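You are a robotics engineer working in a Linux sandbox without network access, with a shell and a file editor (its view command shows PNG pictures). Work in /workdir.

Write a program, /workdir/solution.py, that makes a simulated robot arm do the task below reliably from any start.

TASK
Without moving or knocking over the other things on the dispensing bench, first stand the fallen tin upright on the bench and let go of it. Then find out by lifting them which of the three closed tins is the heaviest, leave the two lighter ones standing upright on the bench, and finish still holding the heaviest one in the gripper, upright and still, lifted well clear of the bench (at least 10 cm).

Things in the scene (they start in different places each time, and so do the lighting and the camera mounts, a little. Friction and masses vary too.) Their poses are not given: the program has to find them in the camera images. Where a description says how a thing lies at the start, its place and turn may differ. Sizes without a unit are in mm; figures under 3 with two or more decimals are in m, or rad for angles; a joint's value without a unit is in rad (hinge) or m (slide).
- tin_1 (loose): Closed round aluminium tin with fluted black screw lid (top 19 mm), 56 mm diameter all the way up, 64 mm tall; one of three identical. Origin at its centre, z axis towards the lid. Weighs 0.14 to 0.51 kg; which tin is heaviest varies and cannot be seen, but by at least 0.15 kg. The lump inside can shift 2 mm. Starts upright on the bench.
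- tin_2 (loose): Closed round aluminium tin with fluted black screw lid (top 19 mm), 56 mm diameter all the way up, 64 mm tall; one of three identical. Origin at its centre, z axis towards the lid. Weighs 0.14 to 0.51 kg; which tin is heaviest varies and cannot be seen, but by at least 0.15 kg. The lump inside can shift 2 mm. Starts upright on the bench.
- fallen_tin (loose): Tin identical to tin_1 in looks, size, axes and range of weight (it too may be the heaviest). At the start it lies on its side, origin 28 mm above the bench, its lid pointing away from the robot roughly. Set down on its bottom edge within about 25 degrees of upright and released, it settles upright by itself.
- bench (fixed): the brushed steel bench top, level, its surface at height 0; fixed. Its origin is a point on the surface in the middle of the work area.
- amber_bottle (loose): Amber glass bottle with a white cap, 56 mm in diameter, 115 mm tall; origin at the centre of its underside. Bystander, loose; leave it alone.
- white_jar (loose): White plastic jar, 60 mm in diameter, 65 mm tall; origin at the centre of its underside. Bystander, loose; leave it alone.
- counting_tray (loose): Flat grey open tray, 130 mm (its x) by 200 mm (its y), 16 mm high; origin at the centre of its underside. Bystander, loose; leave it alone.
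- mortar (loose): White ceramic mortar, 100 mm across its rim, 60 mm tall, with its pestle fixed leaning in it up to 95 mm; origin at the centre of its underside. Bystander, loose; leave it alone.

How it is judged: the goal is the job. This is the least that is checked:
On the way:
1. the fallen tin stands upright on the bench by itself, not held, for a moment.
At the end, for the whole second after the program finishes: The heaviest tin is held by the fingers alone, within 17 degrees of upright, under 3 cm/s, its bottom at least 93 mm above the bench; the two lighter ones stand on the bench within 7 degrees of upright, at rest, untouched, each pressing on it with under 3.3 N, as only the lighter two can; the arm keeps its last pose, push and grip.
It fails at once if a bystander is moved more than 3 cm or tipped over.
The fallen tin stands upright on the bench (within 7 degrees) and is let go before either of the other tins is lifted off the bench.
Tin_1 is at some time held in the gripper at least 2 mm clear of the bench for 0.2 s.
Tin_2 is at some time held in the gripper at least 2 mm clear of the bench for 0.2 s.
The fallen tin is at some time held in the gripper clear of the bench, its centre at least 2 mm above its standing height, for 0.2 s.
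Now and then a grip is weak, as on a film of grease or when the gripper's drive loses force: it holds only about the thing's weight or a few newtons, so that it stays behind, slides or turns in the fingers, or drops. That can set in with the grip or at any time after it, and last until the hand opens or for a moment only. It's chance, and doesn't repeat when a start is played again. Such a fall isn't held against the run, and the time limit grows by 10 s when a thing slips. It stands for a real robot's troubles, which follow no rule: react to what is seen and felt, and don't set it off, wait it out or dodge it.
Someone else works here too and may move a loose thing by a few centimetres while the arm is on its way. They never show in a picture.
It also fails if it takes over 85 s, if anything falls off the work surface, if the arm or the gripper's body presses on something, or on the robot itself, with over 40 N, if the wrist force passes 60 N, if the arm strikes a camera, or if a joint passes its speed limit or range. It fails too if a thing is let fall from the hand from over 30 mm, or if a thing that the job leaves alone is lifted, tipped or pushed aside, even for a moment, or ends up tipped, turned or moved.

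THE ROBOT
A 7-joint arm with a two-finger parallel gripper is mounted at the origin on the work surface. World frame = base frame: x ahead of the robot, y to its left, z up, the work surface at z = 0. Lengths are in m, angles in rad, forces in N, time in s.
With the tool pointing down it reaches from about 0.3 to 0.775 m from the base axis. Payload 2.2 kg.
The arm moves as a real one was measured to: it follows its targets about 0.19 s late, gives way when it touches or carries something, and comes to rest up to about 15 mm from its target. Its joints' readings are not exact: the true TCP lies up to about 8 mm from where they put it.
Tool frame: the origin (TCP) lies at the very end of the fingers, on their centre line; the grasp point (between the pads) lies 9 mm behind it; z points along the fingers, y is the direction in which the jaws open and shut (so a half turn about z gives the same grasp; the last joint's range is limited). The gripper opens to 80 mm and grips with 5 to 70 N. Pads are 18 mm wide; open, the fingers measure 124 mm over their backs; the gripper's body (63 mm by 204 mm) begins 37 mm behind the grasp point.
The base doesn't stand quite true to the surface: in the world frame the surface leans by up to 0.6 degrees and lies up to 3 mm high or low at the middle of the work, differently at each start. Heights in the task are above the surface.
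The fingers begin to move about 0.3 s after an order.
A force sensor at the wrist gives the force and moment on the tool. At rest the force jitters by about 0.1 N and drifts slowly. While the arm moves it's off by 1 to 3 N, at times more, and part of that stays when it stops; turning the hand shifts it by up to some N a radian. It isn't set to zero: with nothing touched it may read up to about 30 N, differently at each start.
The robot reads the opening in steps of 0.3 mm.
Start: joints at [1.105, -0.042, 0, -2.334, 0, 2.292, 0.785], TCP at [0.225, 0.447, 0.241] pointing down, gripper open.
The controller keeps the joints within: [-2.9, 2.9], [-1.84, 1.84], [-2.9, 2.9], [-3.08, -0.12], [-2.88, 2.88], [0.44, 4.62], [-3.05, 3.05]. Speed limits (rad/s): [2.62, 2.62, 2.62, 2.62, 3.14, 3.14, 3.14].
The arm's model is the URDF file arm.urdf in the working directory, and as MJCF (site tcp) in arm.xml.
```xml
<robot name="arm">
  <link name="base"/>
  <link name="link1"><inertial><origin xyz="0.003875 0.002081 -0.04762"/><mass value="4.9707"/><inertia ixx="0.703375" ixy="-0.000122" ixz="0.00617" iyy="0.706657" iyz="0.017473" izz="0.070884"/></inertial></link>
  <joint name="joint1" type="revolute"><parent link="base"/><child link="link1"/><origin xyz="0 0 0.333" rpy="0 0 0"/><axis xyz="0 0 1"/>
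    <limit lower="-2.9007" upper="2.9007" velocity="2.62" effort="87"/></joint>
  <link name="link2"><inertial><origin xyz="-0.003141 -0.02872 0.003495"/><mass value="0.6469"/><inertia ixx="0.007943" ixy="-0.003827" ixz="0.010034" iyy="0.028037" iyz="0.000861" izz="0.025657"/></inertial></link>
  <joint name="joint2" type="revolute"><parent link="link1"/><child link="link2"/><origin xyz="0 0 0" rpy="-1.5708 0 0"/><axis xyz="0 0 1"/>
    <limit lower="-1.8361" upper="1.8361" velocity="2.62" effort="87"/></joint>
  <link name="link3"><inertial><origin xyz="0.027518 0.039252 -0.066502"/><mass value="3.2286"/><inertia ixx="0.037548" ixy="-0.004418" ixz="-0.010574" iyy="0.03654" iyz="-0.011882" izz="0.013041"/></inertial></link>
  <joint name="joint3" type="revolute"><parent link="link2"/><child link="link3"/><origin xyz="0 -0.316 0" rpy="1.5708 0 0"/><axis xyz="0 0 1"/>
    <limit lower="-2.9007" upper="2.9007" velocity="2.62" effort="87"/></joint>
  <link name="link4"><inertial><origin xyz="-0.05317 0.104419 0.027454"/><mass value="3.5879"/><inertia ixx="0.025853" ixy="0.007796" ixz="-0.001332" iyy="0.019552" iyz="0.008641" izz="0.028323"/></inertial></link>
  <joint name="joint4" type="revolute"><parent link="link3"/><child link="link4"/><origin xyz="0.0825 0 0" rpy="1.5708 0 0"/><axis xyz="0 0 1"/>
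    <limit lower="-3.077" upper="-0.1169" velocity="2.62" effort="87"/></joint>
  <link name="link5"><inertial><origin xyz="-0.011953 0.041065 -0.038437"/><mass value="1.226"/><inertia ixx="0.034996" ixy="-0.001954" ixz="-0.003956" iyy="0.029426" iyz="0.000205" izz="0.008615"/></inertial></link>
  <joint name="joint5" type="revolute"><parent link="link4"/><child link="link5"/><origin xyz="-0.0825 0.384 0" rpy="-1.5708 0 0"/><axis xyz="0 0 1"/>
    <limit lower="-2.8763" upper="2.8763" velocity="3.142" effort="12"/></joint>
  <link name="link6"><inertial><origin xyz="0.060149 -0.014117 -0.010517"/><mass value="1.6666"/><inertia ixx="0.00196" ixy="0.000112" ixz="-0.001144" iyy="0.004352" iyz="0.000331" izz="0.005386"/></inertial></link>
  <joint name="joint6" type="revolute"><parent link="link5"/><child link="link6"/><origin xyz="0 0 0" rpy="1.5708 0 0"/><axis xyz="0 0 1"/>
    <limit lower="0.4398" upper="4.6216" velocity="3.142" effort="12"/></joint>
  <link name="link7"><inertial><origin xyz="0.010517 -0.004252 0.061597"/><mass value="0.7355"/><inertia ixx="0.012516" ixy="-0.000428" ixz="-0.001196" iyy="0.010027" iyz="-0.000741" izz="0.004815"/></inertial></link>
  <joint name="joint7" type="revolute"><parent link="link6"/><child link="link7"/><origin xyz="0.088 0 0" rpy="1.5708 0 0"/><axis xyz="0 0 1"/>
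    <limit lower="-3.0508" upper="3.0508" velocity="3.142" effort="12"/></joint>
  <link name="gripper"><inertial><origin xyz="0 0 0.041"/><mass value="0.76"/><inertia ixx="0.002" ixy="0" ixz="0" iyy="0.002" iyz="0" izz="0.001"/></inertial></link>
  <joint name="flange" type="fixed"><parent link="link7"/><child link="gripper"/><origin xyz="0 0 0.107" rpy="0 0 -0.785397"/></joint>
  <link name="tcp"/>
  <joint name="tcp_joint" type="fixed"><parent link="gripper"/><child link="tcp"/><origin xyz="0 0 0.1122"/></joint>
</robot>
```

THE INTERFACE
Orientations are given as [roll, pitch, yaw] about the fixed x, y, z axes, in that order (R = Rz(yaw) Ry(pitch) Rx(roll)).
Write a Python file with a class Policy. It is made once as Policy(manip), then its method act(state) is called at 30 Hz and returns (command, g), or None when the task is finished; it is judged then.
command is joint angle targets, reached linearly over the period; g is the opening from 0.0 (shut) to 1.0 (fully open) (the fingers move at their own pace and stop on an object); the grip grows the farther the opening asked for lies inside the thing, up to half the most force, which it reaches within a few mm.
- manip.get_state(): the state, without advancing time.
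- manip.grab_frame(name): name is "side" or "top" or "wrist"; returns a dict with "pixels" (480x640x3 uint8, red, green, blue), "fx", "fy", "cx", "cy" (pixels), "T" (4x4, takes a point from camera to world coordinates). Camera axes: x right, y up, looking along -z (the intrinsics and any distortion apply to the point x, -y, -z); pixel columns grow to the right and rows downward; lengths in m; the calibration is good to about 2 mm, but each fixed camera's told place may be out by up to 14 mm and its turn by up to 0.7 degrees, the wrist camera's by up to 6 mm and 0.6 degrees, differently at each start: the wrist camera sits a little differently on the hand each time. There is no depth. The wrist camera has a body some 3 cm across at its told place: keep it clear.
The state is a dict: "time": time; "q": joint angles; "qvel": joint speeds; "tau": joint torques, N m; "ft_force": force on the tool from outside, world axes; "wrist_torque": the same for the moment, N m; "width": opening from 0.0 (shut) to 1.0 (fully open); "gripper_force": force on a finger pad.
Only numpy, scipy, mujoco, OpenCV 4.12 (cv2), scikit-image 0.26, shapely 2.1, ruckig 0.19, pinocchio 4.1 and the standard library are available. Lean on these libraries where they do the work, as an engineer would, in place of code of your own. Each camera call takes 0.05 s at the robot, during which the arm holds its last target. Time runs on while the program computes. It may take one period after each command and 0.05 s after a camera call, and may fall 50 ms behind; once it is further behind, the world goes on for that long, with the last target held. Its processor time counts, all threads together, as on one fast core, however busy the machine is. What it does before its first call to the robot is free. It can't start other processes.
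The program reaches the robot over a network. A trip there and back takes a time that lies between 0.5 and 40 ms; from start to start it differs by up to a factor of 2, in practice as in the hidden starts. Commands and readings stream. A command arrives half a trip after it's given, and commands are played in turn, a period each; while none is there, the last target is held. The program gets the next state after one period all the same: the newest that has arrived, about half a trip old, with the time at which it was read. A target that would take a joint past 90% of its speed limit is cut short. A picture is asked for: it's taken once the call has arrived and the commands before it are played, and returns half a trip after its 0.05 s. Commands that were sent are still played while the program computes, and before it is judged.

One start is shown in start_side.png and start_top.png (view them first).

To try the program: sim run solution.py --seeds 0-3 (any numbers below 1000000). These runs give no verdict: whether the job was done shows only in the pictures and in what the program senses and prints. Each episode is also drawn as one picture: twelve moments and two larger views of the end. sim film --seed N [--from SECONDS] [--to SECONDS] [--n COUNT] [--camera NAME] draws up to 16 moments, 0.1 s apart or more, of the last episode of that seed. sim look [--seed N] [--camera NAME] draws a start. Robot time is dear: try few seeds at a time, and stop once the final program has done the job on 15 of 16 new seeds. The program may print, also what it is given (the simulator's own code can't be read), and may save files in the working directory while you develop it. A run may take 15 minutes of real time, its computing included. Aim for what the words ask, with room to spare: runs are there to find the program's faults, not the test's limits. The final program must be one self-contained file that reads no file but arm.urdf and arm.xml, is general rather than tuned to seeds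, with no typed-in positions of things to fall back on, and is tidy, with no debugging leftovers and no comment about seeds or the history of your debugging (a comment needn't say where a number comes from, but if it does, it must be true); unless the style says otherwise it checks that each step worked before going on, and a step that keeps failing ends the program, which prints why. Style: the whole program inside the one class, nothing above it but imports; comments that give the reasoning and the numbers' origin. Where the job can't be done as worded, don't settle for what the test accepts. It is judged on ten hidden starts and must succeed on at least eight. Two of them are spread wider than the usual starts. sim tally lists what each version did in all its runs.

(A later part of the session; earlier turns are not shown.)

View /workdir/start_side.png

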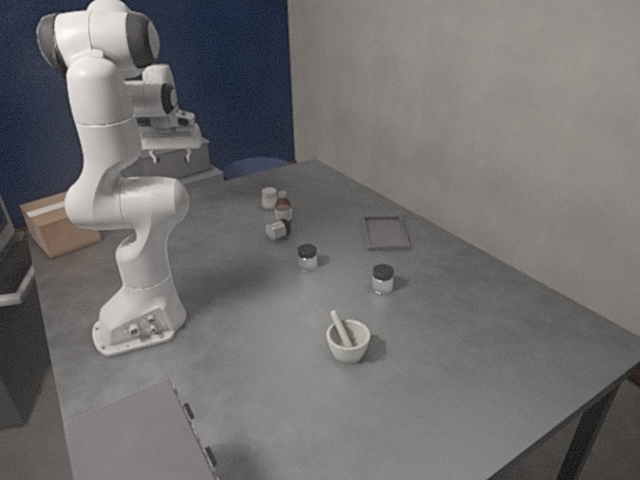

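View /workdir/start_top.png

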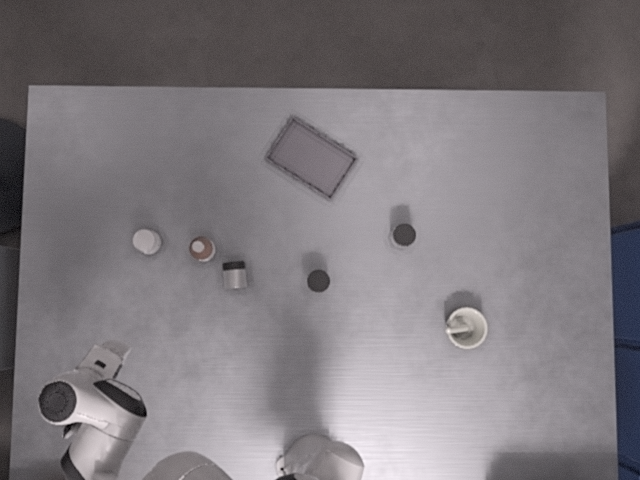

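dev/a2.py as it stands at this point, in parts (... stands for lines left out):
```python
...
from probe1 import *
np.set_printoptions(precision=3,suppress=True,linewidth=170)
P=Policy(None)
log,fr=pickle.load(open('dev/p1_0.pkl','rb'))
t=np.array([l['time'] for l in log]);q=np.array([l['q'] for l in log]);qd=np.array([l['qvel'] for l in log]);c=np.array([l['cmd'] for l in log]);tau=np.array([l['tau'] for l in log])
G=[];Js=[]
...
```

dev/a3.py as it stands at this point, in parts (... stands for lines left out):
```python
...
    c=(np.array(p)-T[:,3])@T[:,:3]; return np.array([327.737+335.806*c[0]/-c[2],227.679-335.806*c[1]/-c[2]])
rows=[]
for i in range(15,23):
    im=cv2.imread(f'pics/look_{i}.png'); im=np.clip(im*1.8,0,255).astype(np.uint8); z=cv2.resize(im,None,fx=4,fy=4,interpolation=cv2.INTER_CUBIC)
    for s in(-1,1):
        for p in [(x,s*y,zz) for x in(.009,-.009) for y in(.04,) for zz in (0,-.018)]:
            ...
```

```bash
cd /workdir; cat > solution.py <<'E'
import itertools
from collections import deque
from types import SimpleNamespace

import cv2
import mujoco
import numpy as np
from scipy.interpolate import BPoly, CubicSpline
from scipy.spatial.transform import Rotation
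from skimage.feature import peak_local_max


class Policy:
    """Stand the fallen tin up, weigh all three tins, and hold up the heaviest.

    The top camera gives a rough map of the bench. The wrist camera, calibrated on the
    fingertips, sharpens it before each grasp and checks how a tin sits in the hand. Every
    grasp and path is checked for clearance against that map. The job is a generator that
    yields once a control period. Lengths are in m, angles in rad, forces in N.
    """

    DT = 1 / 30
    UP = np.array([0.0, 0.0, 1.0])

    # Sizes from the task. A thing's origin is at the centre of its underside, a tin's at its centre.
    RADIUS, HALF, LID = 0.028, 0.032, 0.019
    PAD = 0.009        # the grasp point lies this far behind the TCP
    STROKE = 0.080
    # Solids that enclose each thing: (shape, half sizes, height of the centre above the origin).
    # The pestle may lean any way, so it counts as the disc that its tip could sweep.
    SOLIDS = {
        "tin": [("cylinder", (0.028, 0.032, 0), 0.0)],
        "bottle": [("cylinder", (0.028, 0.0575, 0), 0.0575)],
        "jar": [("cylinder", (0.030, 0.0325, 0), 0.0325)],
        "mortar": [("cylinder", (0.050, 0.030, 0), 0.030), ("cylinder", (0.060, 0.014, 0), 0.082)],
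        "tray": [("box", (0.065, 0.100, 0.008), 0.008)],
    }
    # Outline of a black fingertip in the tool frame (mm, jaws fully open), traced on the mean
    # of 41 wrist pictures, over which the camera's mounting error averages out.
    FINGERTIP = np.array([
        (8.7, 48.9, -18.7), (8.7, 48.9, -4.8), (8.7, 39.0, -4.9), (3.6, 39.6, -3.0),
        (0.4, 40.7, -3.0), (-2.1, 39.9, -2.0), (-6.4, 40.1, -2.0), (-9.2, 40.2, -7.0),
        (-9.3, 41.7, -9.0), (-10.4, 41.0, -11.0), (-9.7, 40.5, -18.0), (-9.9, 48.7, -18.0),
        (8.7, 47.7, -19.4)]) / 1000

    # The arm acts as springs and dampers at the joints and at the flange, with dry friction
    # and a constant torque error. Rounded from a fit to its torque readings in free motion.
    JOINT_SPRING = np.array([40, 30, 50, 25, 35, 25, 10.0])
    JOINT_DAMPER = np.array([5, 6, 6, 5, 3.5, 2.3, 1.1])
    FLANGE_SPRING = np.array([400, 400, 400, 15, 15, 15.0])
    FLANGE_DAMPER = np.array([36, 36, 36, 2, 2, 2.0])
    FRICTION = np.array([0.5, 0.9, 0.65, 0.85, 0.76, 0.72, 0.32])
    BIAS = np.array([-0.5, -0.9, -0.3, 0.5, 0.15, 0.05, 0.0])
    LAG = 5            # periods from a command to its effect in the readings

    HOVER = 0.15       # TCP height for looking: 35 mm above the bottle, the tallest thing
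    ROOMY = 0.025      # more clearance than this earns nothing
    TIGHT = 0.003      # less than this is refused
    SEEN = 0.45        # share of an outline that must lie on matching edges to be believed
    WEIGH_LIFT = 0.022  # clear of the bench, yet low enough for a slipping tin to land upright
    FINAL_LIFT = 0.125  # the 10 cm asked for, and room for sag
    MIN_DIP = np.radians(16)  # a hand that points down by less comes too close to the bench

    def __init__(self, manip):
        self.manip = manip
        self.build_model()
        self.state = self.ref = self.refs = self.home = None
        self.opening = self.STROKE
        self.rub = np.zeros(7)      # direction in which each joint last moved, -1 to 1
        self.trim = np.zeros(7)     # integral torque
        self.trimming = True        # off whenever the hand may be touching something
        self.load = 0.0             # weight that the servo makes up for
        self.mount = None           # told pose of the wrist camera in the tool frame
        self.mount_error = np.zeros(3)
        self.top_error = None       # what to add to places seen by the top camera
        self.floor = 0.0            # height of the bench as the arm's joint readings see it
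        self.tins, self.bystanders = [], []
        self.job = self.run()

    def act(self, state):
        self.state = state
        try:
            next(self.job)
        except StopIteration:
            return None
        except RuntimeError as why:
            self.say(f"giving up: {why}")
            return None
        return self.servo(), self.opening / self.STROKE

    def say(self, text):
        print(f"{self.state['time']:5.1f} s  {text}")

    # ------------------------------------------------------------------ the job

    def run(self):
        self.home = np.array(self.state["q"], float)
        self.hold(self.home)
        self.calibrate_wrist()
        self.survey()
        if not any(self.lying(tin) for tin in self.tins):
            raise RuntimeError("no fallen tin to be seen")
        tin, setbacks = None, 0
        while setbacks < 8:
            tin = self.next_tin(tin)
            grasp = yield from self.reach(tin)
            if grasp is None:
                done = False
            elif self.lying(tin):
                done = yield from self.stand_up(tin, grasp)
            else:
                done = yield from self.weigh(tin, grasp)
                if done and tin is self.heaviest():
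                    if (yield from self.present(tin, grasp)):
                        self.say(f"holding the heaviest, {tin.name}")
                        return
                    done = False
                yield from self.put_back(tin, grasp)
            setbacks += not done
        raise RuntimeError(f"too many failed attempts, the last with {tin.name}")

    def next_tin(self, last):
        """A lying tin comes first, then the nearest one not yet weighed, then the heaviest."""
        here = self.pose(self.ref)[0] if last is None else last.pos
        near_first = sorted(self.tins, key=lambda tin: np.linalg.norm(tin.pos - here))
        waiting = [tin for tin in near_first if self.lying(tin)]
        waiting += [tin for tin in near_first if not tin.weights]
        # While no tin is clearly the heaviest, the least weighed of the two leaders goes again.
        leaders = sorted(self.tins, key=lambda tin: np.median(tin.weights or [0]))[1:]
        return waiting[0] if waiting else self.heaviest() or min(leaders, key=lambda t: len(t.weights))

    def heaviest(self):
        """The heaviest tin, or None while that is open. It leads by 1.47 N (0.15 kg) at least,
        so a lead under half of that means a bad weighing."""
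        if not all(tin.weights for tin in self.tins):
            return None
        _, second, first = sorted(self.tins, key=lambda tin: np.median(tin.weights))
        return first if np.median(first.weights) - np.median(second.weights) > 0.75 else None

    def reach(self, tin):
        """Bring the open fingers round the tin. Returns the grasp, or None if that failed."""
        grasp = self.plan_grasp(tin)
        for _ in range(4):
            self.opening = grasp.opening
            yield from self.travel(self.solve(*self.stand_off(grasp), grasp.q)[0])
            yield from self.settle()
            if not self.look(tin):
                self.say(f"{tin.name} is not where expected; surveying the bench")
                yield from self.travel(self.home)
                yield from self.settle()
                self.survey()
                return None
            if not self.lying(tin) and any(self.lying(other) for other in self.tins):
                return None
            grasp = self.plan_grasp(tin)
            (here, facing), (above, wanted) = self.pose(self.ref), self.stand_off(grasp)
            # A small offset is made up on the way down, while the fingers are still high.
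            if np.linalg.norm(above - here) < 0.025 and self.angle(facing.T @ wanted) < 0.2:
                break
        else:
            self.say(f"{tin.name} does not stay put")
            return None
        if grasp.clearance < self.TIGHT:
            raise RuntimeError(f"no room to grasp {tin.name} without touching something else")

        self.opening = grasp.opening
        back = -grasp.R[:, 2]
        stops = [(grasp.p + d * back, grasp.R) for d in (0.09, 0.06, 0.03, 0.0)]
        free = yield from self.force(0.1)
        if (yield from self.glide(stops, 1.3, lambda: self.bumped(free))):
            yield from self.settle(precise=True)
            seen = self.in_hand(tin, swing=False, spread=0.012)
            if seen is not None:
                # Half of what the open jaws leave spare, and well inside the pads' 9 mm half width.
                error = self.to_hand(seen).pos - grasp.held.pos
                if np.abs(error).max() < 0.0065:
                    tin.pos, tin.R = seen.pos, seen.R
                    return grasp
            self.say(f"{tin.name} is not between the fingers; looking again")
        else:
            self.say(f"touched something on the way down to {tin.name}; looking again")
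            self.hold(self.state["q"])
        yield from self.glide([self.stand_off(grasp)], 1.0)
        return None

    def grip(self, tin, grasp):
        """Shut the jaws. Returns the force that the empty hand read just before."""
        self.trimming = False
        self.opening = 0.0
        tare = yield from self.force(0.3)   # the fingers take that long to start moving
        widths = deque(maxlen=5)
        for _ in range(36):
            widths.append(self.state["width"])
            if len(widths) == 5 and np.ptp(widths) < 0.005 and self.state["gripper_force"] > 1:
                break
            yield
        grasp.held = self.to_hand(tin)
        grasp.held.pos[1] = 0.0             # the jaws centre it
        return tare

    def gripping(self, grasp):
        return abs(self.state["width"] * self.STROKE - grasp.span) < 0.005

    def bumped(self, free):
        """Motion alone upsets the force reading by up to about 3 N."""
        return np.linalg.norm(self.state["ft_force"] - free) > 7.0

    def lift(self, tin, grasp, height, seconds):
        """Raise the gripped tin straight up. Returns how far it rose, as seen by the camera, and
        leaves its new place in the hand in the grasp; None if it is not in the hand."""
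        p, R = self.pose(self.ref)
        self.load = np.median(tin.weights) if tin.weights else 3.0   # mid-range until weighed
        if not (yield from self.glide([(p + height * self.UP, R)], seconds,
                                      lambda: not self.gripping(grasp))):
            return None
        yield from self.settle()
        seen = self.in_hand(self.from_hand(grasp.held), swing=self.lying(tin))
        if seen is None or not self.gripping(grasp):
            return None
        now = self.to_hand(seen)
        grasp.slip += np.linalg.norm(now.pos - grasp.held.pos)
        grasp.held = now
        return seen.pos[2] - tin.pos[2]

    def weigh(self, tin, grasp):
        """Lift the tin a little and record the change in vertical force. The empty and the loaded
        reading are both taken at rest with the hand turned the same way, so the sensor's offset
        cancels. A tin that slides in the grip may be dragging on the bench, and doesn't count."""
        grasp.rest = self.pose(self.state["q"])[0][2]
        tare = yield from self.grip(tin, grasp)
        rise = yield from self.lift(tin, grasp, self.WEIGH_LIFT, 0.6)
        if rise is None or rise < 0.008 or grasp.slip > 0.005:
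            self.say(f"{tin.name} slipped in the grip")
            return False
        weight = (tare - (yield from self.force(0.4)))[2]
        # The tins weigh 1.4 to 5 N; a reading may be some 0.5 N out.
        if not (self.gripping(grasp) and 0.7 < weight < 6.0):
            self.say(f"{tin.name} gave no believable weight ({weight:.2f} N)")
            return False
        tin.weights.append(weight)
        self.say(f"{tin.name} weighs {weight:.2f} N")
        grasp.tare = tare
        return True

    def present(self, tin, grasp):
        """Lift the weighed tin to its final height, and check that it hangs there firmly."""
        rise = yield from self.lift(tin, grasp, self.FINAL_LIFT - self.WEIGH_LIFT, 1.2)
        if rise is not None:
            weight = (grasp.tare - (yield from self.force(0.2)))[2]
            upright = self.from_hand(grasp.held).R[2, 2] > np.cos(np.radians(10))
            if (rise > 0.105 and upright and grasp.slip < 0.006 and self.gripping(grasp)
                    and abs(weight - tin.weights[-1]) < 1.5):
                return True
        self.say(f"{tin.name} slipped on the way up")
        return False

    def put_back(self, tin, grasp):
        if self.gripping(grasp):
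            yield from self.set_down(tin, grasp, tin.pos[2] - self.HALF, 0.004)
        yield from self.let_go(grasp)
        yield from self.settle()
        self.look(tin)

    def stand_up(self, tin, grasp):
        """Pick the lying tin up, turn it lid up over a clear spot, and set it down. After a grasp
        that allows no such turn, it is laid down in the clear instead, to be grasped afresh."""
        yield from self.grip(tin, grasp)
        rise = yield from self.lift(tin, grasp, 0.05, 0.8)
        self.trimming = True
        holding = rise is not None
        for _ in range(3):
            if not holding:
                break
            goal = self.plan_set_down(tin, grasp)
            holding = yield from self.travel(goal, grasp, tin)
            if not holding:
                break
            yield from self.settle()
            # A weak grip lets the tin swing on the way; the plan then has to be made again.
            expected = self.from_hand(grasp.held)
            seen = self.in_hand(expected, swing=True)
            if seen is None:
                break
            grasp.held = self.to_hand(seen)
            if seen.R[:, 2] @ expected.R[:, 2] > np.cos(np.radians(6)):
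                break
            self.say(f"{tin.name} turned in the grip")

        held = self.from_hand(grasp.held)
        if self.gripping(grasp):
            yield from self.set_down(tin, grasp, self.floor, 0.012)
        else:
            self.say(f"{tin.name} slipped out of the grip")
        yield from self.let_go(grasp)
        # Where it should be now; the next look tells whether it is.
        self.rest_on_bench(tin, held.pos, held.R[:, 2])
        self.say(f"let go of {tin.name} {'on its side' if self.lying(tin) else 'upright'}")
        return holding and not self.lying(tin)

    def set_down(self, tin, grasp, bench, doubt):
        """Lower the held tin quickly to `doubt` above the bench, then slowly until the bench
        carries it."""
        hanging = yield from self.force(0.1)

        def push():
            return (self.state["ft_force"] - hanging)[2]

        held = self.from_hand(grasp.held)
        upness = abs(held.R[2, 2])
        gap = held.pos[2] - self.HALF * upness - self.RADIUS * np.sqrt(max(1 - upness ** 2, 0)) - bench
        self.trimming = False
        p, R = self.pose(self.ref)
        if gap > doubt:
            yield from self.glide([(p - (gap - doubt) * self.UP, R)], 0.35 + 8 * gap,
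                                  lambda: push() > 6 or not self.gripping(grasp))
        p, R = self.pose(self.ref)
        # 3.5 N stands clear of the reading's noise in slow motion, if it lasts three periods.
        pushes = deque([0.0], maxlen=3)
        for depth in np.arange(0.001, doubt + 0.025, 0.001):   # 30 mm/s
            pushes.append(push())
            if min(pushes) > 3.5 or not self.gripping(grasp):
                break
            self.ref = self.solve(p - depth * self.UP, R, self.ref)[0]
            yield
        else:
            self.say(f"felt no bench under {tin.name}")
        # Stop pressing, so that the arm doesn't spring down when the fingers open.
        self.hold(self.state["q"])

    def let_go(self, grasp):
        """Open the jaws and back away along the fingers, then up to hovering height."""
        self.opening, self.load = grasp.opening, 0.0
        for _ in range(45):
            yield
            if self.state["width"] * self.STROKE > grasp.opening - 0.004:
                break
        else:
            raise RuntimeError("the gripper does not open")
        self.trimming = True
        p, R = self.pose(self.ref)
        if p[2] < self.HOVER:
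            clear = p - 0.04 * R[:, 2] + 0.005 * self.UP
            above = clear - 0.04 * R[:, 2] * -R[2, 2]
            above[2] = max(self.HOVER, clear[2] + 0.02)
            yield from self.glide([(clear, R), (above, R)], 1.0)

    # ------------------------------------------------------------------ planning

    def build_model(self):
        """The arm, with simple solids round its wrist and hand and for the things on the bench."""
        spec = mujoco.MjSpec.from_file("arm.xml")
        shapes = {name: getattr(mujoco.mjtGeom, "mjGEOM_" + name.upper())
                  for name in ("box", "cylinder", "capsule", "sphere", "plane")}

        def add(body, name, shape, size, **where):
            spec.body(body).add_geom(name=name, type=shapes[shape], size=size, **where)

        # Generous estimates of the housings; the task gives no sizes for them.
        add("link5", "forearm", "capsule", (0.065, 0, 0), fromto=(0, 0, -0.30, 0, 0.04, -0.06))
        add("link5", "wrist5", "capsule", (0.058, 0, 0), fromto=(0, 0, 0, 0, 0.075, 0))
        add("link6", "wrist6", "capsule", (0.056, 0, 0), fromto=(0, 0, 0, 0.088, 0, 0))
        add("link7", "wrist7", "cylinder", (0.046, 0.095, 0), pos=(0, 0, 0.012))
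        # The hand as the task gives it, in the frame of the flange, 112.2 mm behind the TCP.
        add("gripper", "palm", "box", (0.0315, 0.102, 0.033), pos=(0, 0, 0.033))
        add("gripper", "camera", "sphere", (0.022, 0, 0))
        for side in (1, -1):
            add("gripper", f"tip{side}", "box", (0.009, 0.0075, 0.010), pos=(0, side * 0.0075, 0.1022))
            add("gripper", f"finger{side}", "box", (0.011, 0.011, 0.013), pos=(0, side * 0.011, 0.0792))
        add("gripper", "held", "cylinder", self.SOLIDS["tin"][0][1])
        add("world", "bench", "plane", (1, 1, 1))
        add("world", "base", "cylinder", (0.12, 0.17, 0), pos=(0, 0, 0.17))
        for kind, solids in self.SOLIDS.items():
            for name in ([f"tin {n}" for n in (1, 2, 3)] if kind == "tin" else [kind]):
                for n, (shape, size, _) in enumerate(solids):
                    add("world", f"{name}/{n}", shape, size)
        self.model = spec.compile()
        self.data = mujoco.MjData(self.model)
        self.geom = {self.model.geom(i).name: i for i in range(self.model.ngeom)}
        self.arm_geoms = [i for name, i in self.geom.items()
                          if self.model.geom_bodyid[i] and name != "held"]
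        # Well inside the joint ranges, which leaves room for the servo's offsets. Joint 6 is
        # kept open enough that the hand and its camera can't fold into the forearm.
        self.low, self.high = (self.model.jnt_range + [0.15, -0.15]).T
        self.low[5] = 1.2
        self.high[3] = -0.55   # any straighter and the elbow loses its hold on the reach

    def pose(self, q):
        self.data.qpos[:] = q
        mujoco.mj_kinematics(self.model, self.data)
        return self.data.site_xpos[0].copy(), self.data.site_xmat[0].reshape(3, 3).copy()

    def jacobian(self, point):
        """At a point of the hand, in the posture last given to pose()."""
        J = np.zeros((6, 7))
        mujoco.mj_comPos(self.model, self.data)
        mujoco.mj_jac(self.model, self.data, J[:3], J[3:], point, self.model.site_bodyid[0])
        return J

    def solve(self, p, R, q):
        """Inverse kinematics by damped least squares from q. Returns the joints and success."""
        q = np.array(q, float)
        for _ in range(25):
            at, facing = self.pose(q)
            error = np.concatenate([p - at, self.rotvec(R @ facing.T)])
            if np.abs(error).max() < 5e-5:
                return q, True
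            J = self.jacobian(at)
            step = J.T @ np.linalg.solve(J @ J.T + 1e-4 * np.eye(6), error)
            q = np.clip(q + step / max(1, 2 * np.abs(step).max()), self.low, self.high)
        return q, False

    def posture(self, p, R):
        """Joints for a pose, sought from the usual elbow-up posture turned towards it."""
        q = self.home.copy()
        q[:2] = np.arctan2(p[1], p[0]), 0.3
        q[3] = -2.2
        # Swing the fingers to their direction first, and see what turn about them is left.
        facing = self.pose(q)[1]
        swing = Rotation.align_vectors(R[:, 2], facing[:, 2])[0].as_matrix()
        q, _ = self.solve(p, swing @ facing, q)
        turn = self.rotvec(self.pose(q)[1].T @ R)[2]
        q[6] = (q[6] + turn + np.pi) % (2 * np.pi) - np.pi
        return self.solve(p, R, q)

    @staticmethod
    def rotvec(R):
        quat, vector = np.zeros(4), np.zeros(3)
        mujoco.mju_mat2Quat(quat, np.ravel(R))
        mujoco.mju_quat2Vel(vector, quat, 1.0)
        return vector

    def angle(self, R):
        return np.linalg.norm(self.rotvec(R))

    @staticmethod
    def turn(axis, angle):
        return cv2.Rodrigues(np.asarray(axis, float) * angle)[0]

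    @staticmethod
    def downward(yaw):
        """The tool pointing down, with the camera's side (its x) towards `yaw`."""
        c, s = np.cos(yaw), np.sin(yaw)
        return np.array([[c, s, 0], [s, -c, 0], [0, 0, -1.0]])

    def clearance(self, q, opening, skip=None, held=None, shifts=((0, 0, 0),)):
        """Least gap, up to ROOMY, between the arm (with a held tin) and the bench or any thing
        but `skip`, with the arm in posture q and moved bodily by each of the shifts."""
        p, R = self.pose(q)
        place, facing, geom = self.data.geom_xpos, self.data.geom_xmat, self.geom
        place[geom["camera"]] = p + R @ (self.mount[:3, 3] + self.mount_error)
        for side in (1, -1):
            place[[geom[f"tip{side}"], geom[f"finger{side}"]]] += side * opening / 2 * R[:, 1]
        moving, fixed = list(self.arm_geoms), [geom["bench"], geom["base"]]
        if held is not None:
            moving.append(geom["held"])
            place[geom["held"]], facing[geom["held"]] = p + R @ held.pos, (R @ held.R).ravel()
        # The bench's height is known better than the things' places, so it is given 4 mm.
        place[geom["bench"]] = (self.floor - 0.004) * self.UP
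        for thing in self.tins + self.bystanders:
            if thing is not skip:
                for n, (_, _, height) in enumerate(self.SOLIDS[thing.kind]):
                    i = geom[f"{thing.name}/{n}"]
                    place[i], facing[i] = thing.pos + height * self.UP, thing.R.ravel()
                    fixed.append(i)
        least, start, bound = self.ROOMY, place[moving], self.model.geom_rbound
        for shift in shifts:
            place[moving] = start + shift
            apart = np.linalg.norm(place[moving][:, None] - place[fixed], axis=2)
            apart[:, 0] = place[moving, 2] - place[fixed[0], 2]
            for i, j in np.argwhere(apart - bound[moving][:, None] - bound[fixed] < least):
                least = min(least, mujoco.mj_geomDistance(
                    self.model, self.data, moving[i], fixed[j], self.ROOMY, None))
        return least

    def grasp_options(self, tin):
        """Yields (cost, grasp point, tool orientation, width gripped). The cost is the clearance
        that a better-liked grasp may give up. Each grasp leaves 7 mm or more between the tin and
        the palm, which begins 37 mm behind the grasp point."""
        x, y = np.eye(3)[:2]
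        if not self.lying(tin):
            facing = self.pose(self.ref)[1]
            outward = np.arctan2(tin.pos[1], tin.pos[0])
            # The hand's present turn, as it would be once the arm has swung round to the tin.
            swing = outward - np.arctan2(*self.pose(self.ref)[0][1::-1])
            yaw = np.arctan2(facing[0, 1], -facing[1, 1]) + swing
            for turn, tilt in itertools.product(np.radians(np.arange(-180, 180, 15)), (0, 15, -15)):
                cost = 0.002 * abs(turn) + 0.001 * (1 - np.cos(yaw + turn - outward)) + 0.008 * bool(tilt)
                R = self.downward(yaw + turn) @ self.turn(y, np.radians(tilt))
                yield cost, tin.pos + (0.011 if tilt else 0.007) * self.UP, R, 2 * self.RADIUS
            return
        axis = tin.R[:, 2]
        yaw = np.arctan2(axis[1], axis[0])
        # Across the tin, camera on the lid's side. The quarter turn that stands the tin up leaves
        # the hand dipping by as much as it leaned towards the lid, so a good lean is best liked.
        # The hand may also roll about the tin's axis, to lift one end of the palm over a neighbour.
        leans = ((25, 0.015, 0.0), (16, 0.011, 0.002), (8, 0.008, 0.005), (0, 0.002, 0.008),
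                 (0, -0.012, 0.016), (-16, -0.011, 0.016))
        for (lean, along, cost), roll in itertools.product(leans, (0, 8, -8, 16, -16)):
            R = self.downward(yaw) @ self.turn(x, np.radians(roll)) @ self.turn(y, -np.radians(lean))
            yield cost + 0.0002 * abs(roll), tin.pos + along * axis - 0.003 * R[:, 2], R, 2 * self.RADIUS
        # By its ends: good only for moving it into the clear.
        for side, lean in itertools.product((1, -1), (0, 15, -15, 30, -30)):
            R = self.downward(yaw + side * np.pi / 2) @ self.turn(y, np.radians(lean))
            yield 0.016 + 0.0001 * abs(lean), tin.pos - 0.006 * R[:, 2], R, 2 * self.HALF

    def plan_grasp(self, tin):
        """The reachable grasp with the best balance of clearance and cost."""
        best, merit = None, -np.inf
        for cost, point, R, span in sorted(self.grasp_options(tin), key=lambda option: option[0]):
            if self.ROOMY - cost <= merit:
                break
            p = point + self.PAD * R[:, 2]
            q, reached = self.posture(p, R)
            if not (reached and self.solve(*self.stand_off(SimpleNamespace(p=p, R=R)), q)[1]):
                continue
            # The way in along the fingers, and the way out straight up.
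            shifts = [d * way for d in (0.025, 0.05, 0.08) for way in (-R[:, 2], self.UP)] + [0 * p]
            for opening, extra in ((self.STROKE, 0.0), (span + 0.013, 0.004)):
                gap = self.clearance(q, opening, skip=tin, shifts=shifts)
                value = gap - cost - extra - 2 * max(0.008 - gap, 0)   # a close shave outweighs any cost
                if value > merit:
                    held = SimpleNamespace(kind="tin", pos=R.T @ (tin.pos - p), R=R.T @ tin.R)
                    merit, best = value, SimpleNamespace(
                        p=p, R=R, q=q, span=span, opening=opening, clearance=gap, held=held, slip=0.0)
        if best is None:
            raise RuntimeError(f"{tin.name} is out of reach")
        return best

    def stand_off(self, grasp):
        """The pose at hovering height on the grasp's line of approach."""
        return grasp.p + (self.HOVER - grasp.p[2]) / grasp.R[2, 2] * grasp.R[:, 2], grasp.R

    def free_spots(self, tin, here):
        """Places in easy reach as (cost, place), best first: close by, with room for the whole hand."""
        spots = []
        for radius, bearing in itertools.product(np.arange(0.40, 0.61, 0.04), np.arange(-0.8, 0.81, 0.1)):
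            spot = radius * np.array([np.cos(bearing), np.sin(bearing), 0])
            room = min(np.linalg.norm((thing.pos - spot)[:2]) - self.footprint(thing)
                       for thing in self.tins + self.bystanders if thing is not tin)
            spots.append((np.linalg.norm((spot - here)[:2]) + 5 * max(0.13 - room, 0), spot))
        return sorted(spots, key=lambda spot: spot[0])

    def footprint(self, thing):
        return max(np.hypot(*size[:2]) if shape == "box" else size[0]
                   for shape, size, _ in self.SOLIDS[thing.kind])

    def plan_set_down(self, tin, grasp):
        """Joints that hold the tin 30 mm above a clear spot: upright if the grasp allows that."""
        held, y = grasp.held, np.array([0.0, 1.0, 0.0])
        axis = held.R[:, 2]
        # With the tin upright the hand would dip by this much. If that is too flat the tin is set
        # down on its edge; 18 degrees keeps well within the 25 from which it rights itself.
        dip = np.arctan2(-axis[2], axis[0])
        lean = max(self.MIN_DIP - dip, 0.0)
        ways = []
        if abs(axis[1]) < 0.3 and lean < np.radians(18.5):
            pitch = self.turn(y, np.pi / 2 - dip - lean)
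            height = self.HALF * np.cos(lean) + self.RADIUS * np.sin(lean)
            ways.append([(self.downward(heading) @ pitch, height)
                         for heading in np.radians(np.arange(-120, 121, 30))])
        level = np.eye(3) if abs(axis[1]) > 0.7 else self.turn(y, -dip)
        lid = (self.downward(0) @ level) @ axis
        ways.append([(self.downward(heading - np.arctan2(lid[1], lid[0])) @ level, self.RADIUS)
                     for heading in (0, 0.6, -0.6)])

        spots = self.free_spots(tin, self.from_hand(held).pos)[:6]
        for way in ways:
            choices = []
            for (cost, spot), (facing, height) in itertools.product(spots, way):
                R = self.turn(self.UP, np.arctan2(spot[1], spot[0])) @ facing
                q, reached = self.posture(spot + (self.floor + height + 0.03) * self.UP - R @ held.pos, R)
                if reached:
                    down = -0.03 * self.UP
                    shifts = [down, 0 * down, down - 0.04 * R[:, 2], 0.06 * self.UP - 0.04 * R[:, 2]]
                    gap = self.clearance(q, grasp.opening, skip=tin, shifts=shifts)
                    if gap > 0.013:
                        choices.append((cost + 0.15 * np.abs(q - self.ref).max() - 10 * gap, q))
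            if choices:
                return min(choices, key=lambda choice: choice[0])[1]
        raise RuntimeError(f"no clear place to set {tin.name} down")

    # ------------------------------------------------------------------ moving

    def hold(self, q):
        """Make q the reference, at rest."""
        self.ref = np.array(q, float)
        self.refs = deque([self.ref] * (self.LAG + 1), maxlen=self.LAG + 1)

    def servo(self):
        """The target that makes the soft arm follow the reference: the torque that it will need,
        divided by its stiffness, is added to the reference."""
        self.refs.append(self.ref)
        step = self.refs[-1] - self.refs[-2]
        speed = step / self.DT
        accel = np.clip((step - self.refs[-2] + self.refs[-3]) / self.DT ** 2, -6, 6)
        tcp, R = self.pose(self.ref)
        J = self.jacobian(tcp - 0.1122 * R[:, 2])
        stiffness = np.diag(self.JOINT_SPRING) + J.T * self.FLANGE_SPRING @ J
        damping = np.diag(self.JOINT_DAMPER) + J.T * self.FLANGE_DAMPER @ J
        inertial = np.zeros(7)
        mujoco.mj_makeM(self.model, self.data)
        mujoco.mj_mulM(self.model, self.data, inertial, accel)

        self.rub = np.clip(self.rub + step / 0.002, -1, 1)
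        # The integral acts only in slow motion, where an error in LAG hardly matters.
        pace = np.abs(self.refs[-1] - self.refs[0]).max() / (self.LAG * self.DT)
        if pace > 0.25:
            self.trim *= 0.9
        elif self.trimming:
            self.trim += 2.5 * self.DT * stiffness @ (self.refs[0] - self.state["q"])
            self.trim = np.clip(self.trim, -3 * self.FRICTION, 3 * self.FRICTION)
        torque = (inertial + damping @ speed + self.FRICTION * self.rub + self.BIAS + self.trim
                  + self.load * self.jacobian(tcp)[2])
        return self.ref + np.linalg.solve(stiffness, torque)

    def follow(self, path, seconds, interrupted=None):
        """Run along a path of joint angles with least jerk. Returns False if it was interrupted."""
        length = np.concatenate([[0], np.cumsum(np.linalg.norm(np.diff(path, axis=0), axis=1) + 1e-9)])
        curve = CubicSpline(length / length[-1], path)
        # The peak speed is 1.875 times the mean; keep it to 1.4 rad/s, about half the limit.
        steepest = np.abs(curve(np.linspace(0, 1, 20), 1)).max()
        ticks = int(np.ceil(max(seconds, 1.875 * steepest / 1.4) / self.DT))
        u, rate, alarms = 0.0, 1 / ticks, 0
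        while u < 1 and rate > 0.05 / ticks:
            if alarms < 2:   # one reading alone may be noise
                alarms = alarms + 1 if interrupted and interrupted() else 0
            else:
                rate *= 0.55
            u = min(u + rate, 1.0)
            self.ref = curve(u ** 3 * (10 - 15 * u + 6 * u ** 2))
            yield
        return alarms < 2

    def glide(self, stops, seconds, interrupted=None):
        """Move the tool in straight lines through the given poses."""
        path, (p, R) = [self.ref], self.pose(self.ref)
        for goal, facing in stops:
            turn = self.rotvec(facing @ R.T)
            for u in (0.5, 1.0):
                path.append(self.solve(p + u * (goal - p), self.turn(turn, u) @ R, path[-1])[0])
            p, R = goal, facing
        return (yield from self.follow(np.array(path), seconds, interrupted))

    def travel(self, goal, grasp=None, tin=None):
        """Go to a posture by the lowest arch that is clear. Returns False if a carried tin is lost."""
        held, opening = (grasp.held, grasp.span) if grasp else (None, self.STROKE)
        ends = [(q, *self.pose(q)) for q in (self.ref, goal)]
        if np.abs(goal - self.ref).max() < 0.01:
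            return True
        enough = min([0.02] + [self.clearance(q, opening, tin, held) - 0.002 for q, _, _ in ends])
        for rise in (0.0, 0.05, 0.10, 0.16, 0.24, 0.32):
            raised = [self.solve(p + rise * self.UP, R, q)[0] for q, p, R in ends]
            arch = BPoly(np.array([self.ref, *raised, goal])[:, None], [0, 1])
            path = arch(np.linspace(0, 1, 25))
            if all(self.clearance(q, opening, tin, held) >= enough for q in path[1:-1]):
                break
        else:
            raise RuntimeError("no clear path")
        length = np.linalg.norm(np.diff([self.pose(q)[0] for q in path], axis=0), axis=1).sum()
        lost = (lambda: not self.gripping(grasp)) if grasp else None
        # A peak acceleration of under 1 m/s^2.
        return (yield from self.follow(path, max(0.5, 2.6 * np.sqrt(length)), lost))

    def settle(self, precise=False):
        """Wait, a second at most, until the arm is still and, if asked, within 1.5 mm of its place."""
        wanted = self.pose(self.ref)[0]
        places = deque(maxlen=4)
        for tick in range(30):
            yield
            places.append(self.pose(self.state["q"])[0])
            still = tick > self.LAG and np.ptp(places, axis=0).max() < 0.0006
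            if still and not (precise and np.linalg.norm(places[-1] - wanted) > 0.0015):
                return

    def force(self, seconds):
        readings = []
        for _ in range(round(seconds / self.DT)):
            yield
            readings.append(self.state["ft_force"])
        return np.mean(readings, axis=0)

    # ------------------------------------------------------------------ the map

    @staticmethod
    def lying(tin):
        return tin.R[2, 2] < 0.7

    def placed(self, kind, place, yaw=None):
        """A thing resting on the bench; a tin with a yaw lies with its lid that way."""
        R, height = self.turn(self.UP, yaw or 0.0), 0.0
        if kind == "tin" and yaw is None:
            height = self.HALF
        elif kind == "tin":
            R, height = R @ self.turn((0, 1, 0), np.pi / 2), self.RADIUS
        return SimpleNamespace(kind=kind, name=kind, R=R,
                               pos=np.array([place[0], place[1], self.floor + height]))

    def rest_on_bench(self, tin, place, axis):
        rested = self.placed("tin", place, None if axis[2] > 0.7 else np.arctan2(axis[1], axis[0]))
        tin.pos, tin.R = rested.pos, rested.R

    def to_hand(self, tin):
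        p, R = self.pose(self.state["q"])
        return SimpleNamespace(kind="tin", pos=R.T @ (tin.pos - p), R=R.T @ tin.R)

    def from_hand(self, held):
        p, R = self.pose(self.state["q"])
        return SimpleNamespace(kind="tin", pos=p + R @ held.pos, R=R @ held.R)

    @staticmethod
    def grid(reach, step, axes=np.eye(3)[:2]):
        """Offsets in a disc."""
        ticks = np.arange(-round(reach / step), round(reach / step) + 1) * step
        points = np.stack(np.meshgrid(ticks, ticks), axis=-1).reshape(-1, 2)
        return points[np.linalg.norm(points, axis=1) <= reach + 1e-9] @ axes

    def work_area(self, step, farthest):
        """Places on the bench ahead of the robot."""
        places = self.grid(farthest, step)
        return places[(places[:, 0] > 0.2) & (np.abs(places[:, 1]) < 0.62)
                      & (np.linalg.norm(places, axis=1) > 0.27)]

    def survey(self):
        """Find the tins, and the first time the bystanders too, in a picture from the top camera."""
        view = self.picture("top")
        found = self.find_tins(view)
        if len(found) < 3:
            raise RuntimeError(f"only {len(found)} of the three tins can be seen")
        if self.tins:
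            # Tins are told apart by place: at most one has gone far.
            order = min(itertools.permutations(found), key=lambda order: sum(
                np.sqrt(np.linalg.norm(old.pos - new.pos)) for old, new in zip(self.tins, order)))
            for old, new in zip(self.tins, order):
                old.pos, old.R = new.pos, new.R
        else:
            self.tins = sorted(found, key=self.lying)
            for n, tin in enumerate(self.tins):
                tin.name, tin.weights = f"tin {n + 1}", []
            for kind in ("bottle", "mortar", "jar", "tray"):
                self.bystanders.append(self.find_bystander(view, kind))

    def find_tins(self, view):
        """Try every way a tin can rest at each dark spot, and keep the three best that are apart."""
        grey = cv2.GaussianBlur(view.grey, (0, 0), 2.0)
        darkness = 1 - grey / (cv2.medianBlur(view.grey.astype(np.uint8), 61) + 1.0)
        places = self.work_area(0.004, 0.85) + 0.05 * self.UP
        pixels, seen = self.pixels(view, self.project(view, places))
        area = np.zeros_like(darkness)
        area[pixels[seen, 1], pixels[seen, 0]] = 1
        darkness *= cv2.dilate(area, np.ones((3, 3)))
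        candidates = []
        for row, column in peak_local_max(darkness, min_distance=7, threshold_abs=0.12, num_peaks=14):
            lid = places[np.abs(pixels - (column, row)).sum(axis=1).argmin()]
            guesses = [self.placed("tin", lid)]
            candidates.append(self.search(view, guesses, self.grid(0.027, 0.003)))
            # A lying tin's centre is 22 mm from the middle of its lid.
            guesses = [self.placed("tin", lid - 0.022 * np.array([np.cos(a), np.sin(a), 0]), a)
                       for a in np.radians(np.arange(0, 360, 15))]
            candidates.append(self.search(view, guesses, self.grid(0.021, 0.003)))
        tins = []
        for tin in sorted(candidates, key=lambda tin: -tin.score):
            if tin.score > self.SEEN and all(np.linalg.norm(tin.pos - t.pos) > 0.055 for t in tins):
                tins.append(tin)
        return tins[:3]

    def find_bystander(self, view, kind):
        """Search the whole bench for the thing's upper rim, or for the bottle's amber colour."""
        places = self.work_area(0.008 if kind == "tray" else 0.004, 1.0 if kind == "tray" else 0.9)
        for other in self.tins + self.bystanders:
            places = places[np.linalg.norm((places - other.pos)[:, :2], axis=1) > self.footprint(other) + 0.02]
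        yaws = np.radians(np.arange(0, 180, 7.5)) if kind == "tray" else [0.0]
        if kind == "bottle":
            red, green, _ = cv2.split(cv2.GaussianBlur(view.rgb, (0, 0), 4).astype(np.float32))
            pixels, seen = self.pixels(view, self.project(view, places + 0.09 * self.UP))
            amber = ((red - green) / (red + green + 30))[pixels[:, 1], pixels[:, 0]]
            guess = self.placed(kind, places[np.where(seen, amber, -1).argmax()])
            return self.search(view, [guess], self.grid(0.015, 0.003))
        # Right below the camera, the outline is just the upper rim.
        below = [self.placed(kind, view.eye, yaw) for yaw in yaws]
        offsets = places - view.eye * (1, 1, 0)
        scores = np.array([self.scan(view, thing, offsets, 32) for thing in below])
        best = np.argsort(-scores, axis=None)[:6]
        guesses = [self.placed(kind, places[j], yaws[i]) for i, j in zip(*np.unravel_index(best, scores.shape))]
        return self.search(view, guesses, self.grid(0.006, 0.003))

    def look(self, tin):
        """Correct the map from the wrist camera. Returns whether the tin was seen."""
        view = self.picture("wrist")
        # The search covers the top camera's error, or a shove of a few centimetres.
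        offsets = self.grid(0.064, 0.004)
        others = [other for other in self.tins if other is not tin]

        def seek(thing, yaws, offsets):
            for other in (other for other in self.tins + self.bystanders if other is not thing):
                offsets = offsets[np.linalg.norm((thing.pos + offsets - other.pos)[:, :2], axis=1) > 0.035]
            return self.search(view, [self.placed(thing.kind, thing.pos, yaw) for yaw in yaws], offsets)

        def near(thing):
            if thing.kind == "tin" and not self.lying(thing):
                return [None]
            axis = thing.R[:, 2 if thing.kind == "tin" else 0]
            return np.arctan2(axis[1], axis[0]) + np.array([0, -0.17, 0.17] if thing.kind == "tin" else [0])

        seen = seek(tin, near(tin), offsets)
        if seen.score < self.SEEN + 0.15:   # it may have fallen over or been turned
            tries = [seen, seek(tin, [None], offsets), seek(tin, np.radians(np.arange(0, 360, 15)), offsets)]
            seen = max(tries, key=lambda thing: thing.score)
        if seen.score < self.SEEN:
            return False
        self.floor = seen.pos[2] - (self.RADIUS if self.lying(seen) else self.HALF)

        sightings = [(tin, seen)]
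        for thing in others + self.bystanders:
            if self.lay(view, thing)[2].mean() > 0.6:
                found = seek(thing, near(thing), self.grid(0.048, 0.004))
                if found.score > self.SEEN:
                    sightings.append((thing, found))
        if self.top_error is None:
            # The top camera's error is much the same everywhere, so it corrects unseen things too.
            self.top_error = np.median([new.pos - old.pos for old, new in sightings], axis=0) * (1, 1, 0)
            for thing in self.tins + self.bystanders:
                thing.pos = thing.pos + self.top_error
        for thing, found in sightings:
            thing.pos, thing.R = found.pos, found.R
        return True

    def in_hand(self, expected, swing, spread=0.03):
        """The tin between the fingers, or None. It can slide there, and swing about the jaws' line."""
        view = self.picture("wrist")
        p, R = self.pose(self.state["q"])
        jaws, pivot = R[:, 1], p - self.PAD * R[:, 2]
        freedom = np.vstack([np.hstack([0.01 * np.eye(3), np.zeros((3, 3))]),
                             np.concatenate([np.zeros(3), (0.15 if swing else 0.02) * jaws])])
        offsets = self.grid(spread, 0.002, R.T[[0, 2]])
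        offsets = np.vstack([offsets + side * jaws for side in (0, 0.003, -0.003)])
        for angles in ([0], np.arange(-96, 97, 8))[:1 + swing]:
            turns = [self.turn(jaws, np.radians(angle)) for angle in angles]
            guesses = [SimpleNamespace(kind="tin", pos=pivot + turn @ (expected.pos - pivot), R=turn @ expected.R)
                       for turn in turns]
            seen = self.search(view, guesses, offsets, freedom)
            if seen.score > self.SEEN + 0.15:
                break
        return seen if seen.score > self.SEEN else None

    def calibrate_wrist(self):
        """The wrist camera is out by as much as the open fingertips seem to be, the other way."""
        view = self.picture("wrist")
        p, R = self.pose(self.state["q"])
        self.mount = np.eye(4)
        self.mount[:3, :3], self.mount[:3, 3] = R.T @ view.R, R.T @ (view.eye - p)
        offsets = np.vstack([self.grid(0.009, 0.001, R.T[:2]) + depth * R[:, 2]
                             for depth in np.arange(-0.008, 0.0081, 0.002)])
        freedom = np.hstack([0.01 * np.eye(3), np.zeros((3, 3))])
        tips = self.search(view, [SimpleNamespace(kind="fingertips", pos=p, R=R)], offsets, freedom)
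        if tips.score > 0.3:
            self.mount_error = R.T @ (p - tips.pos)
        else:
            self.say("can't make out the fingertips; using the wrist camera's told place")

    # ------------------------------------------------------------------ outlines in pictures

    def picture(self, camera):
        """A picture with its edges, fine and coarse, and a mask of what the robot doesn't hide."""
        frame = self.manip.grab_frame(camera)
        self.state = self.manip.get_state()
        T, rgb = np.array(frame["T"]), np.asarray(frame["pixels"])
        grey = cv2.cvtColor(rgb, cv2.COLOR_RGB2GRAY).astype(np.float32)
        view = SimpleNamespace(
            camera=camera, rgb=rgb, grey=grey, eye=T[:3, 3], R=T[:3, :3], free=np.ones(grey.shape, np.uint8),
            focal=np.float32([frame["fx"], -frame["fy"]]), centre=np.float32([frame["cx"], frame["cy"]]))
        # Things look some eight times larger from the wrist, so its search runs on a shrunken copy.
        view.shrink = 4 if camera == "wrist" else 1
        view.slope, view.fine = self.edges(grey, 0.02)
        small = cv2.resize(grey, None, fx=1 / view.shrink, fy=1 / view.shrink, interpolation=cv2.INTER_AREA)
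        view.coarse = self.edges(small, 0.025)[1]

        p, R = self.pose(self.state["q"])
        if camera == "top":
            if self.top_error is not None:
                view.eye = view.eye + self.top_error
            for i in self.arm_geoms:
                centre = self.data.geom_xpos[i]
                radius = min(self.model.geom_rbound[i], 0.11) * frame["fx"] / (view.eye[2] - centre[2])
                cv2.circle(view.free, self.project(view, centre).astype(int), int(radius), 0, -1)
        elif self.mount is not None:
            view.eye = view.eye + R @ self.mount_error
            # Cross-sections of a finger, with a little to spare: (half width, inside, outside, depth).
            sections = ((0.009, -0.001, 0.015, 0.0), (0.011, -0.001, 0.017, -0.02), (0.012, 0.004, 0.026, -0.038),
                        (0.012, 0.004, 0.026, -0.05))
            half = self.state["width"] * self.STROKE / 2
            for side in (1, -1):
                corners = [(x, side * (half + y), z) for w, *ys, z in sections for x in (w, -w) for y in ys]
                hull = cv2.convexHull(self.project(view, p + corners @ R.T).astype(np.int32))
                cv2.fillConvexPoly(view.free, hull, 0)
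            view.free[int(self.project(view, p + R @ (0.012, 0, -0.046))[1]):] = 0   # the palm
        return view

    @staticmethod
    def edges(grey, faint):
        """The brightness gradient as a complex number, and two maps of edge direction that level
        off at 1 once the relative gradient is well above `faint`. The first tells dark from light;
        the second has the angle doubled, and doesn't."""
        smooth = cv2.GaussianBlur(grey, (0, 0), 1.0)
        slope = (cv2.Sobel(smooth, cv2.CV_32F, 1, 0) + 1j * cv2.Sobel(smooth, cv2.CV_32F, 0, 1)) / 8
        relative = slope / (smooth + 12)
        size = np.abs(relative)
        scaled = relative / (size ** 2 + faint ** 2)
        return slope, np.stack([scaled * size, scaled * relative])

    @staticmethod
    def project(view, points):
        local = ((points - view.eye) @ view.R).astype(np.float32)
        return view.centre + view.focal * local[..., :2] / np.maximum(-local[..., 2:], 1e-3)

    @staticmethod
    def pixels(view, uv):
        """The nearest pixels, and whether each is in the picture and not hidden."""
        rounded = np.rint(uv).astype(np.int32)
        pixels = np.clip(rounded, 2, np.array(view.free.shape[::-1]) - 3)
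        return pixels, (pixels == rounded).all(axis=-1) & (view.free[pixels[..., 1], pixels[..., 0]] > 0)

    def outline(self, thing, eye):
        """Lines that a thing shows to the eye, as (points in its own frame, dark point). The dark
        point tells which side of the line is the darker; it is None if that can be either."""
        if thing.kind == "fingertips":
            tips = [self.FINGERTIP * (1, side, 1) for side in (1, -1)]
            return [(tip, tip.mean(axis=0)) for tip in tips]
        if thing.kind == "tray":
            corners = [(1, 1), (-1, 1), (-1, -1), (1, -1), (1, 1)]
            return [(np.array([(0.065 * x, 0.100 * y, 0.016) for x, y in corners]), None)]
        eye = thing.R.T @ (eye - thing.pos)
        toward, across = np.arctan2(eye[1], eye[0]), np.hypot(eye[0], eye[1])

        def limb(radius):
            return np.arccos(radius / max(across, radius))

        def arc(radius, z, start, stop):
            a = toward + np.linspace(start, stop, 25)
            return np.column_stack([radius * np.cos(a), radius * np.sin(a), np.full(25, z)])

        def rim(radius, z, part):
            a = limb(radius)
            return arc(radius, z, *{"near": (-a, a), "far": (a, 2 * np.pi - a), "all": (0, 2 * np.pi)}[part])

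        def sides(radius, low, high):
            ends = [rim(radius, z, "near")[[0, -1]] for z in (low, high)]
            return list(np.stack(ends, axis=1)) if across > radius else []

        if thing.kind == "mortar":
            return [(rim(0.050, 0.060, "all"), None)]
        if thing.kind == "jar":
            return [(line, None) for line in (rim(0.030, 0.065, "all"), *sides(0.030, 0, 0.065))]
        if thing.kind == "bottle":   # the cap's radius and the shoulder's height are read off pictures
            return [(line, None) for line in (rim(0.015, 0.115, "all"), rim(0.028, 0.075, "far"),
                                              *sides(0.028, 0, 0.075))]
        r, top, seam = self.RADIUS, self.HALF, self.HALF - self.LID
        lid = [rim(r, top, "far" if eye[2] > top else "near"), rim(r, seam, "near"), *sides(r, seam, top)]
        body = [rim(r, -top, "all" if eye[2] < -top else "near"), *sides(r, -top, seam)]
        return [(line, (0, 0, (top + seam) / 2)) for line in lid] + [(line, None) for line in body]

    def lay(self, view, thing, count=90):
        """Points spread evenly along the outline's image: (points, pixels, seen, normals, signed).
        Normals are complex, and point from dark to light where that is known (signed)."""
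        starts, ends, darks, signed = [], [], [], []
        for line, dark in self.outline(thing, view.eye):
            starts.append(line[:-1])
            ends.append(line[1:])
            darks.append(np.tile(np.zeros(3) if dark is None else dark, (len(line) - 1, 1)))
            signed += [dark is not None] * (len(line) - 1)
        starts, ends, darks = (thing.pos + np.vstack(part) @ thing.R.T for part in (starts, ends, darks))
        a, b, dark = (self.project(view, part) @ (1, 1j) for part in (starts, ends, darks))
        lengths = np.abs(b - a) + 1e-6
        run = np.cumsum(lengths)
        marks = (np.arange(count) + 0.5) / count * run[-1]
        i = np.searchsorted(run, marks)
        points = ends[i] + ((run[i] - marks) / lengths[i])[:, None] * (starts - ends)[i]
        normals = 1j * (b - a) / lengths
        normals *= np.where(((a - dark) * normals.conj()).real < 0, -1, 1)
        uv = self.project(view, points)
        return points, uv, self.pixels(view, uv)[1], normals[i], np.array(signed)[i]

    def agreement(self, view, maps, shrink, uv, normals, signed):
        """How well edges bear out an outline, up to 1. Up to 40% of it may be hidden at no cost."""
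        pixels, seen = self.pixels(view, uv)
        edge = maps[np.where(signed, 0, 1), pixels[..., 1] // shrink, pixels[..., 0] // shrink]
        match = (edge * np.where(signed, normals, normals ** 2).conj().astype(np.complex64)).real
        return (match * seen).sum(axis=-1) / np.maximum(seen.sum(axis=-1), 0.6 * len(signed))

    def scan(self, view, thing, offsets, count=48):
        points, _, _, normals, signed = self.lay(view, thing, count)
        uv = self.project(view, points + offsets[:, None])
        return self.agreement(view, view.coarse, view.shrink, uv, normals, signed)

    def search(self, view, guesses, offsets, freedom=None):
        """Scan each guess over the offsets, fit the best few, and return the winner with its score."""
        scores = np.array([self.scan(view, guess, offsets) for guess in guesses])
        fits = []
        for _ in range(2):
            i, j = np.unravel_index(scores.argmax(), scores.shape)
            thing = SimpleNamespace(**vars(guesses[i]))
            thing.pos = thing.pos + offsets[j]
            fits.append(self.fit(view, thing, self.freedom(view, thing) if freedom is None else freedom))
            scores[i, np.linalg.norm(offsets - offsets[j], axis=1) < 0.006] = -1
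        return max(fits, key=lambda thing: thing.score)

    def freedom(self, view, thing):
        """The ways a thing on the bench can differ from a guess: rows of (shift, turn), each as large
        as is likely. Only a tin seen from close by shows its height well, by its apparent size."""
        close = view.camera == "wrist" and thing.kind == "tin"
        turns = thing.kind == "tray" or (thing.kind == "tin" and self.lying(thing))
        return np.diag([0.01, 0.01, 0.004 * close, 0, 0, 0.2 * turns])

    def fit(self, view, thing, freedom):
        """Pull the outline onto the nearest edges, by robust least squares in narrowing passes."""
        total = np.zeros(len(freedom))
        for reach in ((8, 5, 3, 2.5) if view.camera == "wrist" else (2.5, 2)):
            points, uv, seen, normals, signed = self.lay(view, thing)
            steps = np.arange(-reach, reach + 0.1, 0.25)
            probes = (uv @ (1, 1j))[:, None] + normals[:, None] * steps
            slope = cv2.remap(view.slope.view(np.float32).reshape(*view.grey.shape, 2),
                              probes.real.astype(np.float32), probes.imag.astype(np.float32), cv2.INTER_CUBIC)
            across = ((slope @ (1, 1j)) * normals.conj()[:, None]).real
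            across = np.where(signed[:, None], across, np.abs(across))
            peak = (across * (1 - 0.3 * (steps / reach) ** 2)).argmax(axis=1)
            strength = across[np.arange(len(peak)), peak].clip(0)
            weight = seen * strength ** 2 / (strength ** 2 + 4) * (np.abs(steps[peak]) < reach)

            moves = freedom[:, None, :3] + np.cross(freedom[:, None, 3:], points - thing.pos)
            J = (((self.project(view, points + 0.05 * moves) - uv) @ (1, 1j)) * normals.conj()).real.T / 0.05
            x = np.zeros(len(freedom))
            for scale in (reach / 2, reach / 3, reach / 4):
                w = weight / (1 + ((steps[peak] - J @ x) / scale) ** 2)
                x = np.linalg.solve(J.T * w @ J + np.eye(len(x)), J.T * w @ steps[peak] - total)
            total += x
            twist = x @ freedom
            thing.pos, thing.R = thing.pos + twist[:3], self.turn(twist[3:], 1.0) @ thing.R
        _, uv, _, normals, signed = self.lay(view, thing)
        thing.score = self.agreement(view, view.fine, 1, uv, normals, signed)
        return thing
E
cat > dev/off.py <<'E'
import sys,pickle,time,cv2,numpy as np
sys.path.insert(0,'.')
from solution import Policy
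np.set_printoptions(precision=1,suppress=True,linewidth=170)
log,fr=pickle.load(open('dev/p1_0.pkl','rb'))
F={n:f for n,f,st in fr[:3]}; ST=fr[0][2]
class M:
    def __init__(s): s.f=dict(F); s.st=ST
    def grab_frame(s,n): return s.f[n]
    def get_state(s): return s.st
def mk(top=None,wrist=None):
    m=M()
    for n,i in (('top',top),('wrist',wrist)):
        if i: m.f[n]=dict(F[n],pixels=cv2.imread(f'pics/look_{i}.png')[...,::-1].copy())
    P=Policy(m); P.state=ST; P.home=np.array(ST['q']); P.hold(P.home); return P
def draw(P,view,things,z=1,gain=1.):
    im=cv2.resize(np.clip(view.rgb[...,::-1]*gain,0,255).astype(np.uint8),None,fx=z,fy=z,interpolation=cv2.INTER_CUBIC)
    for t in things:
        _,uv,seen,n,sg=P.lay(view,t,60)
        for u,s,g in zip(uv,seen,sg): cv2.circle(im,tuple(int(a) for a in (u+.5)*z),1 if z>1 else 0,(255,0,0) if not s else (0,0,255) if g else (0,255,0),-1)
        cv2.putText(im,'%s%.2f'%(t.kind[0],getattr(t,'score',0)),tuple(int(a) for a in (uv.min(0))*z),0,.45,(0,255,255),1)
    return im
def tile(ims,n,name='m.png'):
    ims=ims+[ims[0]*0]*(-len(ims)%n); cv2.imwrite(name,np.vstack([np.hstack(ims[i:i+n]) for i in range(0,len(ims),n)]))
E
cat > dev/t1.py <<'E'
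from off import *
ims=[];maps=[]
for i,w in zip(list(range(1,13))+list(range(55,95)),[13]*12+list(range(15,55))):
    P=mk(i,w); t=time.process_time(); P.calibrate_wrist(); t1=time.process_time()
    try: P.survey()
    except RuntimeError as e: print(i,e); continue
    print(i,P.mount_error*1e3,'%.2f %.2f'%(t1-t,time.process_time()-t1),[P.lying(t)*1 for t in P.tins] ,' '.join('%.2f'%t.score for t in P.tins+P.bystanders))
    ims.append(draw(P,P.picture('top'),P.tins+P.bystanders)[90:360,90:560]); maps.append((i,P.tins,P.bystanders))
tile(ims[:28],4);tile(ims[28:],4,'m2.png'); pickle.dump(maps,open('dev/maps.pkl','wb'))
E
OMP_NUM_THREADS=1 python dev/t1.py
```

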